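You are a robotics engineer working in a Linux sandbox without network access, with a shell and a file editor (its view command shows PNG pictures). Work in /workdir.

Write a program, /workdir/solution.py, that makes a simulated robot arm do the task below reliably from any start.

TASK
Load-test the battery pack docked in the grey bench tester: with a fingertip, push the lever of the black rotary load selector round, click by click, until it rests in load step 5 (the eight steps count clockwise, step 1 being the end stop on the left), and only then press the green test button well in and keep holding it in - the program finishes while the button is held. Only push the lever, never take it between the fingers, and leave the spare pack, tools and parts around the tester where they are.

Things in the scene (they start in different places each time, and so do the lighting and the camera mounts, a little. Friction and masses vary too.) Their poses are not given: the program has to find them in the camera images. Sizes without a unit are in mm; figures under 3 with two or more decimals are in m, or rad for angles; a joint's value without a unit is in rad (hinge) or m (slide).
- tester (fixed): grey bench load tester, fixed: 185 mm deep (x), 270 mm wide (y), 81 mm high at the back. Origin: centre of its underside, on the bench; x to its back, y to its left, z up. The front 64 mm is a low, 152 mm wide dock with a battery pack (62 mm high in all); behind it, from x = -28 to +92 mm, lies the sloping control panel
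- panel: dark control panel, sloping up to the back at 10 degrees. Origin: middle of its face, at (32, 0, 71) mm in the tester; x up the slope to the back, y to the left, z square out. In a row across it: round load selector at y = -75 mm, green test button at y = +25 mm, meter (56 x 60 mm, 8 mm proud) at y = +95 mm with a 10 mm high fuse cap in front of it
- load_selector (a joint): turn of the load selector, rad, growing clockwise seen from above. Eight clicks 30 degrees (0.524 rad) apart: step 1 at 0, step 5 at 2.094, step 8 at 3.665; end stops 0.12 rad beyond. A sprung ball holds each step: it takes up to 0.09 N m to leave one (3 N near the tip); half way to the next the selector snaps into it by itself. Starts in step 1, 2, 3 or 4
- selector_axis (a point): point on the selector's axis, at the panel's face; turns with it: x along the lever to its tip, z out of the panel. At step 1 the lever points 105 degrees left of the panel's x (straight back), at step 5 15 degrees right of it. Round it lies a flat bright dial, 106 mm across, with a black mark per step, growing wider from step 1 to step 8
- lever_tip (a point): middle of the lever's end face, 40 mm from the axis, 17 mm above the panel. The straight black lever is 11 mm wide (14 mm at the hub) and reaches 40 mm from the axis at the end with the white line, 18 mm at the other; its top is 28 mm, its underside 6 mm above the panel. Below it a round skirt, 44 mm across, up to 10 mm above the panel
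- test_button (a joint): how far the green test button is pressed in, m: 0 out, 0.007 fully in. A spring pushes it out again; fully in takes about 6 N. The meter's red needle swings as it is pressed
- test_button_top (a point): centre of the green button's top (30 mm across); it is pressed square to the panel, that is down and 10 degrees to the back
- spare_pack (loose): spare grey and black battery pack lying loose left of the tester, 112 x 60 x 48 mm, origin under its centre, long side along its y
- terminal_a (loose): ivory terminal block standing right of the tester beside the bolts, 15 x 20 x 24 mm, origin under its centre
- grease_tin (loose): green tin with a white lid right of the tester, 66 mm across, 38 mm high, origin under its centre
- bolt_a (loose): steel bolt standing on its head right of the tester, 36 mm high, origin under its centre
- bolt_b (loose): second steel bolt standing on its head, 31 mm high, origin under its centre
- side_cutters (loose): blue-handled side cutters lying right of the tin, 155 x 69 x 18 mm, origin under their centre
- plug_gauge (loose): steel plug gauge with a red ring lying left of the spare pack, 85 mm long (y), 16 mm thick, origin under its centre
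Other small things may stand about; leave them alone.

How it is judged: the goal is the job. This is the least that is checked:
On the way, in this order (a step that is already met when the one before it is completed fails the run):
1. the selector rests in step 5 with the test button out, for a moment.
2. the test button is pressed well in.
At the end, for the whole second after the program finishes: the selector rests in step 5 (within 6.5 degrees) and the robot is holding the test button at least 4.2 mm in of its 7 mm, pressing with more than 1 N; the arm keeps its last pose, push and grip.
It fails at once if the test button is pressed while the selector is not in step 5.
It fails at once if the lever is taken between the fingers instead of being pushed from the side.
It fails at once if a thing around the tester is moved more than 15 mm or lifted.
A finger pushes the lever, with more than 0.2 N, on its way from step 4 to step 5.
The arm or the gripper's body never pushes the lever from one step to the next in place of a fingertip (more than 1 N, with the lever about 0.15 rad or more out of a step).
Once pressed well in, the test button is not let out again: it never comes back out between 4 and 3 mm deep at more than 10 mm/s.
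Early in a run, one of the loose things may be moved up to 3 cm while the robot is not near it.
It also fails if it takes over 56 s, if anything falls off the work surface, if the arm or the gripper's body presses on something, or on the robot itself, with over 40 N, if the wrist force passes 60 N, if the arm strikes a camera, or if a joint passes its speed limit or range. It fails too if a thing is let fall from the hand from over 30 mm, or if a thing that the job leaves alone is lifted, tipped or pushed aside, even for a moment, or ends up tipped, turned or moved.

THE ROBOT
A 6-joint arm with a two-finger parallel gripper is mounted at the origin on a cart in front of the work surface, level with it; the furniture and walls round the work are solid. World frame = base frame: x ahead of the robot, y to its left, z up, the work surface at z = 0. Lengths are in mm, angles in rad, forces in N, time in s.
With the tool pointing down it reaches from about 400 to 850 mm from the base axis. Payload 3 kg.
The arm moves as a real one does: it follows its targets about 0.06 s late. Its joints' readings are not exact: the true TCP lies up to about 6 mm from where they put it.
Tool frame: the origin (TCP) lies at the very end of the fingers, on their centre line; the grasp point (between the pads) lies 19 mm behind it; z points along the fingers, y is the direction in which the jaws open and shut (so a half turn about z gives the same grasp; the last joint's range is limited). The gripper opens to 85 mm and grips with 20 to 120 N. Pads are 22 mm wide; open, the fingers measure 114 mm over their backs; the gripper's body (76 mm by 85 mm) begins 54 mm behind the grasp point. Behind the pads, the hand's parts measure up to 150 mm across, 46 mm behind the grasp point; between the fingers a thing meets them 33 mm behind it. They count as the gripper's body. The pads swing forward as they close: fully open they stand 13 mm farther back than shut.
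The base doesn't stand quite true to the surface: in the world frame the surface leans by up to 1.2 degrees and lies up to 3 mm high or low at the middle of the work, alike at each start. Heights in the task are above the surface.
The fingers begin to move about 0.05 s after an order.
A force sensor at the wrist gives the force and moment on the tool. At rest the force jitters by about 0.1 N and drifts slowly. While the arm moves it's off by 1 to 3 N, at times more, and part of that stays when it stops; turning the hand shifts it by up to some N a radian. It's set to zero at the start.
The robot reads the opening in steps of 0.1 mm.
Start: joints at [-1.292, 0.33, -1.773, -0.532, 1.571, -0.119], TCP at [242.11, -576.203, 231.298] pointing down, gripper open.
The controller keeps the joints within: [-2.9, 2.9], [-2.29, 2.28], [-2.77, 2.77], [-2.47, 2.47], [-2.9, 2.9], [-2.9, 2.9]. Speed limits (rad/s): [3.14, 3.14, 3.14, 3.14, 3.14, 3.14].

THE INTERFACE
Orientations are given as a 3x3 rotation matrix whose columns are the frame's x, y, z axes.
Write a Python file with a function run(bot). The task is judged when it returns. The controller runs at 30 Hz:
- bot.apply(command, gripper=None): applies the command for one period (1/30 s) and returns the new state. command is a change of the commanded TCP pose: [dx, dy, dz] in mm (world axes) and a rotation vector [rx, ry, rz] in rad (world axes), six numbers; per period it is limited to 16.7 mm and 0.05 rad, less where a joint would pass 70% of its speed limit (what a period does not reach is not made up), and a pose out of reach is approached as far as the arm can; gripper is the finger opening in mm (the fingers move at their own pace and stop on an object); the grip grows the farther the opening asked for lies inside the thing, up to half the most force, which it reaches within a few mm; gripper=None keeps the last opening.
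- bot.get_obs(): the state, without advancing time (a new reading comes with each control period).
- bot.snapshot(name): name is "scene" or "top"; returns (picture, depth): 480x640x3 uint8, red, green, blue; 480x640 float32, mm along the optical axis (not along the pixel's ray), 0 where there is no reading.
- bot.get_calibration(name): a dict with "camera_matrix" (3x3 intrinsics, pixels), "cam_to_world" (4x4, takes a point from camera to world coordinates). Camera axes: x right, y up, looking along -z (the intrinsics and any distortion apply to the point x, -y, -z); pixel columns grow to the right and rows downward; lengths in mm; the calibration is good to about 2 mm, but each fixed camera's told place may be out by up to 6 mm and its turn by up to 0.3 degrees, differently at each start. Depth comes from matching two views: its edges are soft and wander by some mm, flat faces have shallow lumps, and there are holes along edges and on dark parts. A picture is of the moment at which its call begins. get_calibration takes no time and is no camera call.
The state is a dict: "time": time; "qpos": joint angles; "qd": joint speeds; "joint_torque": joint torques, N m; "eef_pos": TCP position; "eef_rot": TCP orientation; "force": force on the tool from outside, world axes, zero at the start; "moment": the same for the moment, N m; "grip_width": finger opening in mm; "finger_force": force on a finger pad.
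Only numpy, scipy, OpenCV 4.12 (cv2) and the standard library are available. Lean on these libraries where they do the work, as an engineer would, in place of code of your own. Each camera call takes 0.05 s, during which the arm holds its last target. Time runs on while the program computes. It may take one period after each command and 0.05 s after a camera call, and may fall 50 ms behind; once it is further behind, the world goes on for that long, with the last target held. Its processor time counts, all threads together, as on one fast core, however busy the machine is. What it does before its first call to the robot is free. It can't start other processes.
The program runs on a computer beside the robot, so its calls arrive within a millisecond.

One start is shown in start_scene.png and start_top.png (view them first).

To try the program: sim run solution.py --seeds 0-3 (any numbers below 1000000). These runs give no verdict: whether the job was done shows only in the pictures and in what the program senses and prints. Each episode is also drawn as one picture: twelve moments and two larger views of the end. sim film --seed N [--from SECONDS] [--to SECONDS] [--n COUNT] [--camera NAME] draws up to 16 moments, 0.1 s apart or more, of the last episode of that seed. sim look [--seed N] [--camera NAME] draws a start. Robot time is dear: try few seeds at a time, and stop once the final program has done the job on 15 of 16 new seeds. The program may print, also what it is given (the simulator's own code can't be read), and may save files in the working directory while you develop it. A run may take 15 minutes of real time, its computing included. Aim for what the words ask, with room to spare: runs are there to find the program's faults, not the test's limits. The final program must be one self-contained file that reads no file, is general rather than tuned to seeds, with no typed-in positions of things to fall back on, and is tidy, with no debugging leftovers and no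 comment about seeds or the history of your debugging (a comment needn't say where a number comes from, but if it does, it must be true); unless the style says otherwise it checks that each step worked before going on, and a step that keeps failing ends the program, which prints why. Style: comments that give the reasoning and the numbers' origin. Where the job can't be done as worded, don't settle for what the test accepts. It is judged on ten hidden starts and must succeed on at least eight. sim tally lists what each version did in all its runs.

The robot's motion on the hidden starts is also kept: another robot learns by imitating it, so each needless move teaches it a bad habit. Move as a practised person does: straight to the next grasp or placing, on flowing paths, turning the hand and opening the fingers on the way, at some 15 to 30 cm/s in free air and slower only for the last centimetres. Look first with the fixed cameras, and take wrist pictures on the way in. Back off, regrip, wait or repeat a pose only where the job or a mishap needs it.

View /workdir/start_scene.png

View /workdir/start_top.png

```bash
cd /workdir; ls -la; sim --help; sim run --help; sim look --help; sim film --help; python3 -V; nproc
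```

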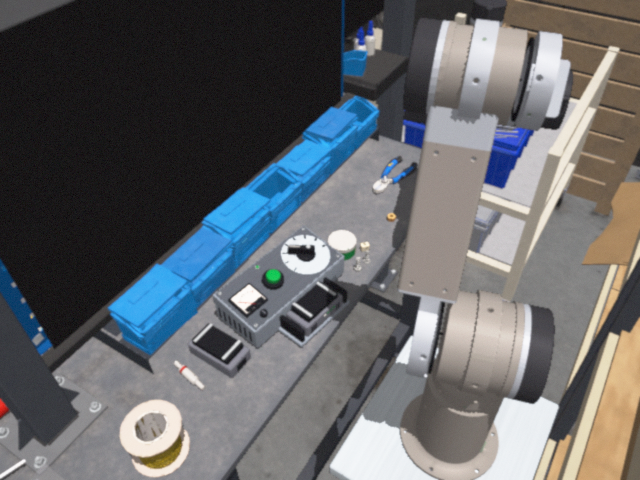

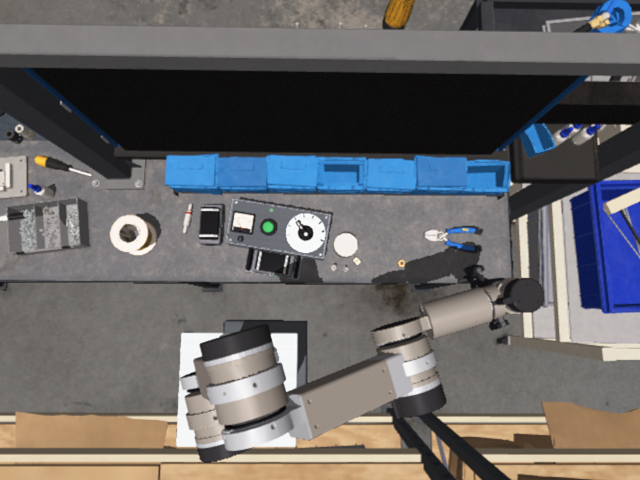

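```text
total 928
drwxr-xr-x  3 agent agent   4096 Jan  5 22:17 .
drwxr-xr-x 23 root  root    4096 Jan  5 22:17 ..
drwxr-xr-x  2 agent agent   4096 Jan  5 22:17 pics
-rw-r--r--  1 agent agent 519775 Jan  1  1970 start_scene.png
-rw-r--r--  1 agent agent 414532 Jan  1  1970 start_top.png
usage: sim [-h] {run,look,film,tally} ...

positional arguments:
  {run,look,film,tally}

options:
  -h, --help            show this help message and exit
usage: sim run [-h] [--seeds SEEDS] [--film] program

positional arguments:
  program

options:
  -h, --help     show this help message and exit
  --seeds SEEDS
  --film
usage: sim look [-h] [--seed SEED] [--camera CAMERA]

options:
  -h, --help       show this help message and exit
  --seed SEED
  --camera CAMERA
usage: sim film [-h] [--seed SEED] [--from START] [--to STOP] [--n N]
                [--camera CAMERA]

options:
  -h, --help       show this help message and exit
  --seed SEED
  --from START
  --to STOP
  --n N
  --camera CAMERA
Python 3.13.15
4
```

```bash
cd /workdir; mkdir -p data; cat > grab.py <<'E'
import numpy as np, pickle, time, os
def run(bot):
    d={'obs':bot.get_obs()}
    for n in ('top','scene'):
        d[n]=[bot.snapshot(n) for _ in range(3)]
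        d[n+'_cal']=bot.get_calibration(n)
    k=int(abs(d['top_cal']['cam_to_world'][0][3])*1000)
    pickle.dump(d,open(f'data/g_{k}.pkl','wb'))
    print(k,d['obs'],d['top_cal'],d['scene_cal'])
E
sim run grab.py --seeds 0-3; ls data pics
```

```text
seed 0: ran (1.6 s)
  peaks (forces smoothed over 0.04 s; joint_speed as a share of its limit): {'wrist_N': 0.02, 'joint_speed': 0.0}
  printed:
    224623 {'time': 0.0, 'qpos': array([-1.29222121,  0.3303843 , -1.77327262, -0.53167148,  1.57079677,
           -0.11900814]), 'qd': array([ 0.00169688, -0.00089215, -0.00323773, -0.00048274, -0.00239106,
            0.00029917]), 'joint_torque': array([ 7.46940709e-01, -4.98304652e+01,  2.28568494e+01, -5.62913171e+00,
            1.35505828e-02,  3.95766722e-03]), 'eef_pos': array([ 241.91544004, -576.02599621,  230.73335838]), 'eef_rot': array([[ 3.87191045e-01, -9.21999451e-01, -3.26565840e-04],
           [-9.21998753e-01, -3.87191157e-01,  1.14339290e-03],
           [-1.18065103e-03, -1.41618195e-04, -9.99999293e-01]]), 'force': array([0., 0., 0.]), 'moment': array([-4.50735426e-05, -6.34199144e-04,  3.83633658e-04]), 'finger_force': 0.0, 'grip_width': 85.37400000000001} {'camera_matrix': array([[498.53171222,   0.        , 320.89436438],
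           [  0.        , 498.53171222, 239.18870147],
           [  0.        ,   0.        ,   1.        ]]), 'cam_to_world': array([[ 2.75599363e-03,  9.90854730e-01, -1.34904813e-01,
             2.24623833e+02],
           [-9.99833663e-01,  5.16259775e-03,  1.74926983e-02,
            -1.70680637e+02],
           [ 1.80291821e-02,  1.34834164e-01,  9.90704142e-01,
             1.38751126e+03],
           [ 0.00000000e+00,  0.00000000e+00,  0.00000000e+00,
             1.00000000e+00]])} {'camera_matrix': array([[560.37774321,   0.        , 323.68000991],
           [  0.        , 560.37774321, 239.5969807 ],
           [  0.        ,   0.        ,   1.        ]]), 'cam_to_world': array([[-8.57973225e-01,  3.56295991e-01, -3.70047444e-01,
            -7.40800862e+01],
           [-5.13693921e-01, -5.94093909e-01,  6.19008064e-01,
             5.15541712e+02],
           [ 7.07158913e-04,  7.21183468e-01,  6.92743752e-01,
             9.09160591e+02],
           [ 0.00000000e+00,  0.00000000e+00,  0.00000000e+00,
             1.00000000e+00]])}
seed 1: ran (1.6 s)
  peaks (forces smoothed over 0.04 s; joint_speed as a share of its limit): {'wrist_N': 0.02, 'joint_speed': 0.0}
  printed:
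    224343 {'time': 0.0, 'qpos': array([-1.29221734,  0.33038784, -1.77327801, -0.53167533,  1.57079786,
           -0.11899791]), 'qd': array([-0.00051843,  0.00066949, -0.00276524,  0.00071721,  0.00377345,
            0.00309438]), 'joint_torque': array([ 7.49067563e-01, -4.98433263e+01,  2.28617036e+01, -5.62767518e+00,
            2.43885578e-02,  9.16787805e-03]), 'eef_pos': array([ 241.91752708, -576.02367514,  230.72934254]), 'eef_rot': array([[ 3.87185183e-01, -9.22001913e-01, -3.26918787e-04],
           [-9.22001209e-01, -3.87185294e-01,  1.14857983e-03],
           [-1.18557094e-03, -1.43293573e-04, -9.99999287e-01]]), 'force': array([0., 0., 0.]), 'moment': array([0.00735073, 0.0049002 , 0.00276984]), 'finger_force': 0.0, 'grip_width': 85.37400000000001} {'camera_matrix': array([[498.53171222,   0.        , 320.89436438],
           [  0.        , 498.53171222, 239.18870147],
           [  0.        ,   0.        ,   1.        ]]), 'cam_to_world': array([[-1.90181600e-02,  9.93694716e-01, -1.10494893e-01,
             2.24343772e+02],
           [-9.99609333e-01, -1.66337789e-02,  2.24610567e-02,
            -1.81441447e+02],
           [ 2.04814857e-02,  1.10878894e-01,  9.93622856e-01,
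             1.38320203e+03],
           [ 0.00000000e+00,  0.00000000e+00,  0.00000000e+00,
             1.00000000e+00]])} {'camera_matrix': array([[560.37774321,   0.        , 323.68000991],
           [  0.        , 560.37774321, 239.5969807 ],
           [  0.        ,   0.        ,   1.        ]]), 'cam_to_world': array([[-8.30761028e-01,  3.95391828e-01, -3.91792569e-01,
            -5.78780168e+01],
           [-5.56422157e-01, -5.70698930e-01,  6.03901577e-01,
             5.33965176e+02],
           [ 1.51821488e-02,  7.19699961e-01,  6.94119203e-01,
             9.11328557e+02],
           [ 0.00000000e+00,  0.00000000e+00,  0.00000000e+00,
             1.00000000e+00]])}
seed 2: ran (1.6 s)
  peaks (forces smoothed over 0.04 s; joint_speed as a share of its limit): {'wrist_N': 0.02, 'joint_speed': 0.0}
  printed:
    210987 {'time': 0.0, 'qpos': array([-1.29221214,  0.33038798, -1.77327553, -0.53167184,  1.57079366,
           -0.11899481]), 'qd': array([-0.00091792, -0.00133063,  0.00200752,  0.00200637,  0.0022212 ,
           -0.00205639]), 'joint_torque': array([ 7.46975943e-01, -4.98519716e+01,  2.28564661e+01, -5.62932724e+00,
            1.44405259e-02, -7.03033605e-03]), 'eef_pos': array([ 241.91965115, -576.02283708,  230.72970256]), 'eef_rot': array([[ 3.87187119e-01, -9.22001098e-01, -3.31278472e-04],
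           [-9.22000393e-01, -3.87187236e-01,  1.14851133e-03],
           [-1.18719550e-03, -1.39249913e-04, -9.99999286e-01]]), 'force': array([0., 0., 0.]), 'moment': array([-0.00011284,  0.0010679 ,  0.0008053 ]), 'finger_force': 0.0, 'grip_width': 85.37400000000001} {'camera_matrix': array([[498.53171222,   0.        , 320.89436438],
           [  0.        , 498.53171222, 239.18870147],
           [  0.        ,   0.        ,   1.        ]]), 'cam_to_world': array([[-2.91611785e-02,  9.90965159e-01, -1.30910959e-01,
             2.10987179e+02],
           [-9.99531527e-01, -2.76912248e-02,  1.30354121e-02,
            -1.88502637e+02],
           [ 9.29255445e-03,  1.31229759e-01,  9.91308428e-01,
             1.41236087e+03],
           [ 0.00000000e+00,  0.00000000e+00,  0.00000000e+00,
             1.00000000e+00]])} {'camera_matrix': array([[560.37774321,   0.        , 323.68000991],
           [  0.        , 560.37774321, 239.5969807 ],
           [  0.        ,   0.        ,   1.        ]]), 'cam_to_world': array([[-8.36534350e-01,  3.93336794e-01, -3.81439967e-01,
            -7.86346299e+01],
           [-5.47537444e-01, -5.74295885e-01,  6.08594269e-01,
             5.15379467e+02],
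           [ 2.03231148e-02,  7.17962675e-01,  6.95784858e-01,
             9.17815469e+02],
           [ 0.00000000e+00,  0.00000000e+00,  0.00000000e+00,
             1.00000000e+00]])}
seed 3: ran (1.6 s)
  peaks (forces smoothed over 0.04 s; joint_speed as a share of its limit): {'wrist_N': 0.02, 'joint_speed': 0.0}
  printed:
    226171 {'time': 0.0, 'qpos': array([-1.29221589,  0.33038728, -1.77327939, -0.53167228,  1.57080306,
           -0.11899995]), 'qd': array([-0.00144549,  0.00170538,  0.00032094,  0.00264407, -0.00035276,
           -0.0013041 ]), 'joint_torque': array([ 7.38767151e-01, -4.98664967e+01,  2.28542566e+01, -5.61832386e+00,
            1.90687155e-02, -1.37194750e-03]), 'eef_pos': array([ 241.91916916, -576.02184626,  230.72829453]), 'eef_rot': array([[ 3.87188399e-01, -9.22000564e-01, -3.22981045e-04],
           [-9.21999854e-01, -3.87188505e-01,  1.15371898e-03],
           [-1.18878410e-03, -1.48918129e-04, -9.99999282e-01]]), 'force': array([0., 0., 0.]), 'moment': array([-0.00578682,  0.00090638,  0.00441144]), 'finger_force': 0.0, 'grip_width': 85.37400000000001} {'camera_matrix': array([[498.53171222,   0.        , 320.89436438],
           [  0.        , 498.53171222, 239.18870147],
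           [  0.        ,   0.        ,   1.        ]]), 'cam_to_world': array([[-1.23654727e-02,  9.92958818e-01, -1.17812905e-01,
             2.26171208e+02],
           [-9.99853817e-01, -1.08870874e-02,  1.31839180e-02,
            -1.89011435e+02],
           [ 1.18084483e-02,  1.17958708e-01,  9.92948289e-01,
             1.40709041e+03],
           [ 0.00000000e+00,  0.00000000e+00,  0.00000000e+00,
             1.00000000e+00]])} {'camera_matrix': array([[560.37774321,   0.        , 323.68000991],
           [  0.        , 560.37774321, 239.5969807 ],
           [  0.        ,   0.        ,   1.        ]]), 'cam_to_world': array([[-8.26348718e-01,  4.12193842e-01, -3.83723902e-01,
            -6.90290359e+01],
           [-5.62016400e-01, -5.60226026e-01,  6.08509955e-01,
             5.27121227e+02],
           [ 3.58519398e-02,  7.18500548e-01,  6.94601757e-01,
             9.21769822e+02],
           [ 0.00000000e+00,  0.00000000e+00,  0.00000000e+00,
             1.00000000e+00]])}
4 run
data:
g_210987.pkl
g_224343.pkl
g_224623.pkl
g_226171.pkl

pics:
```

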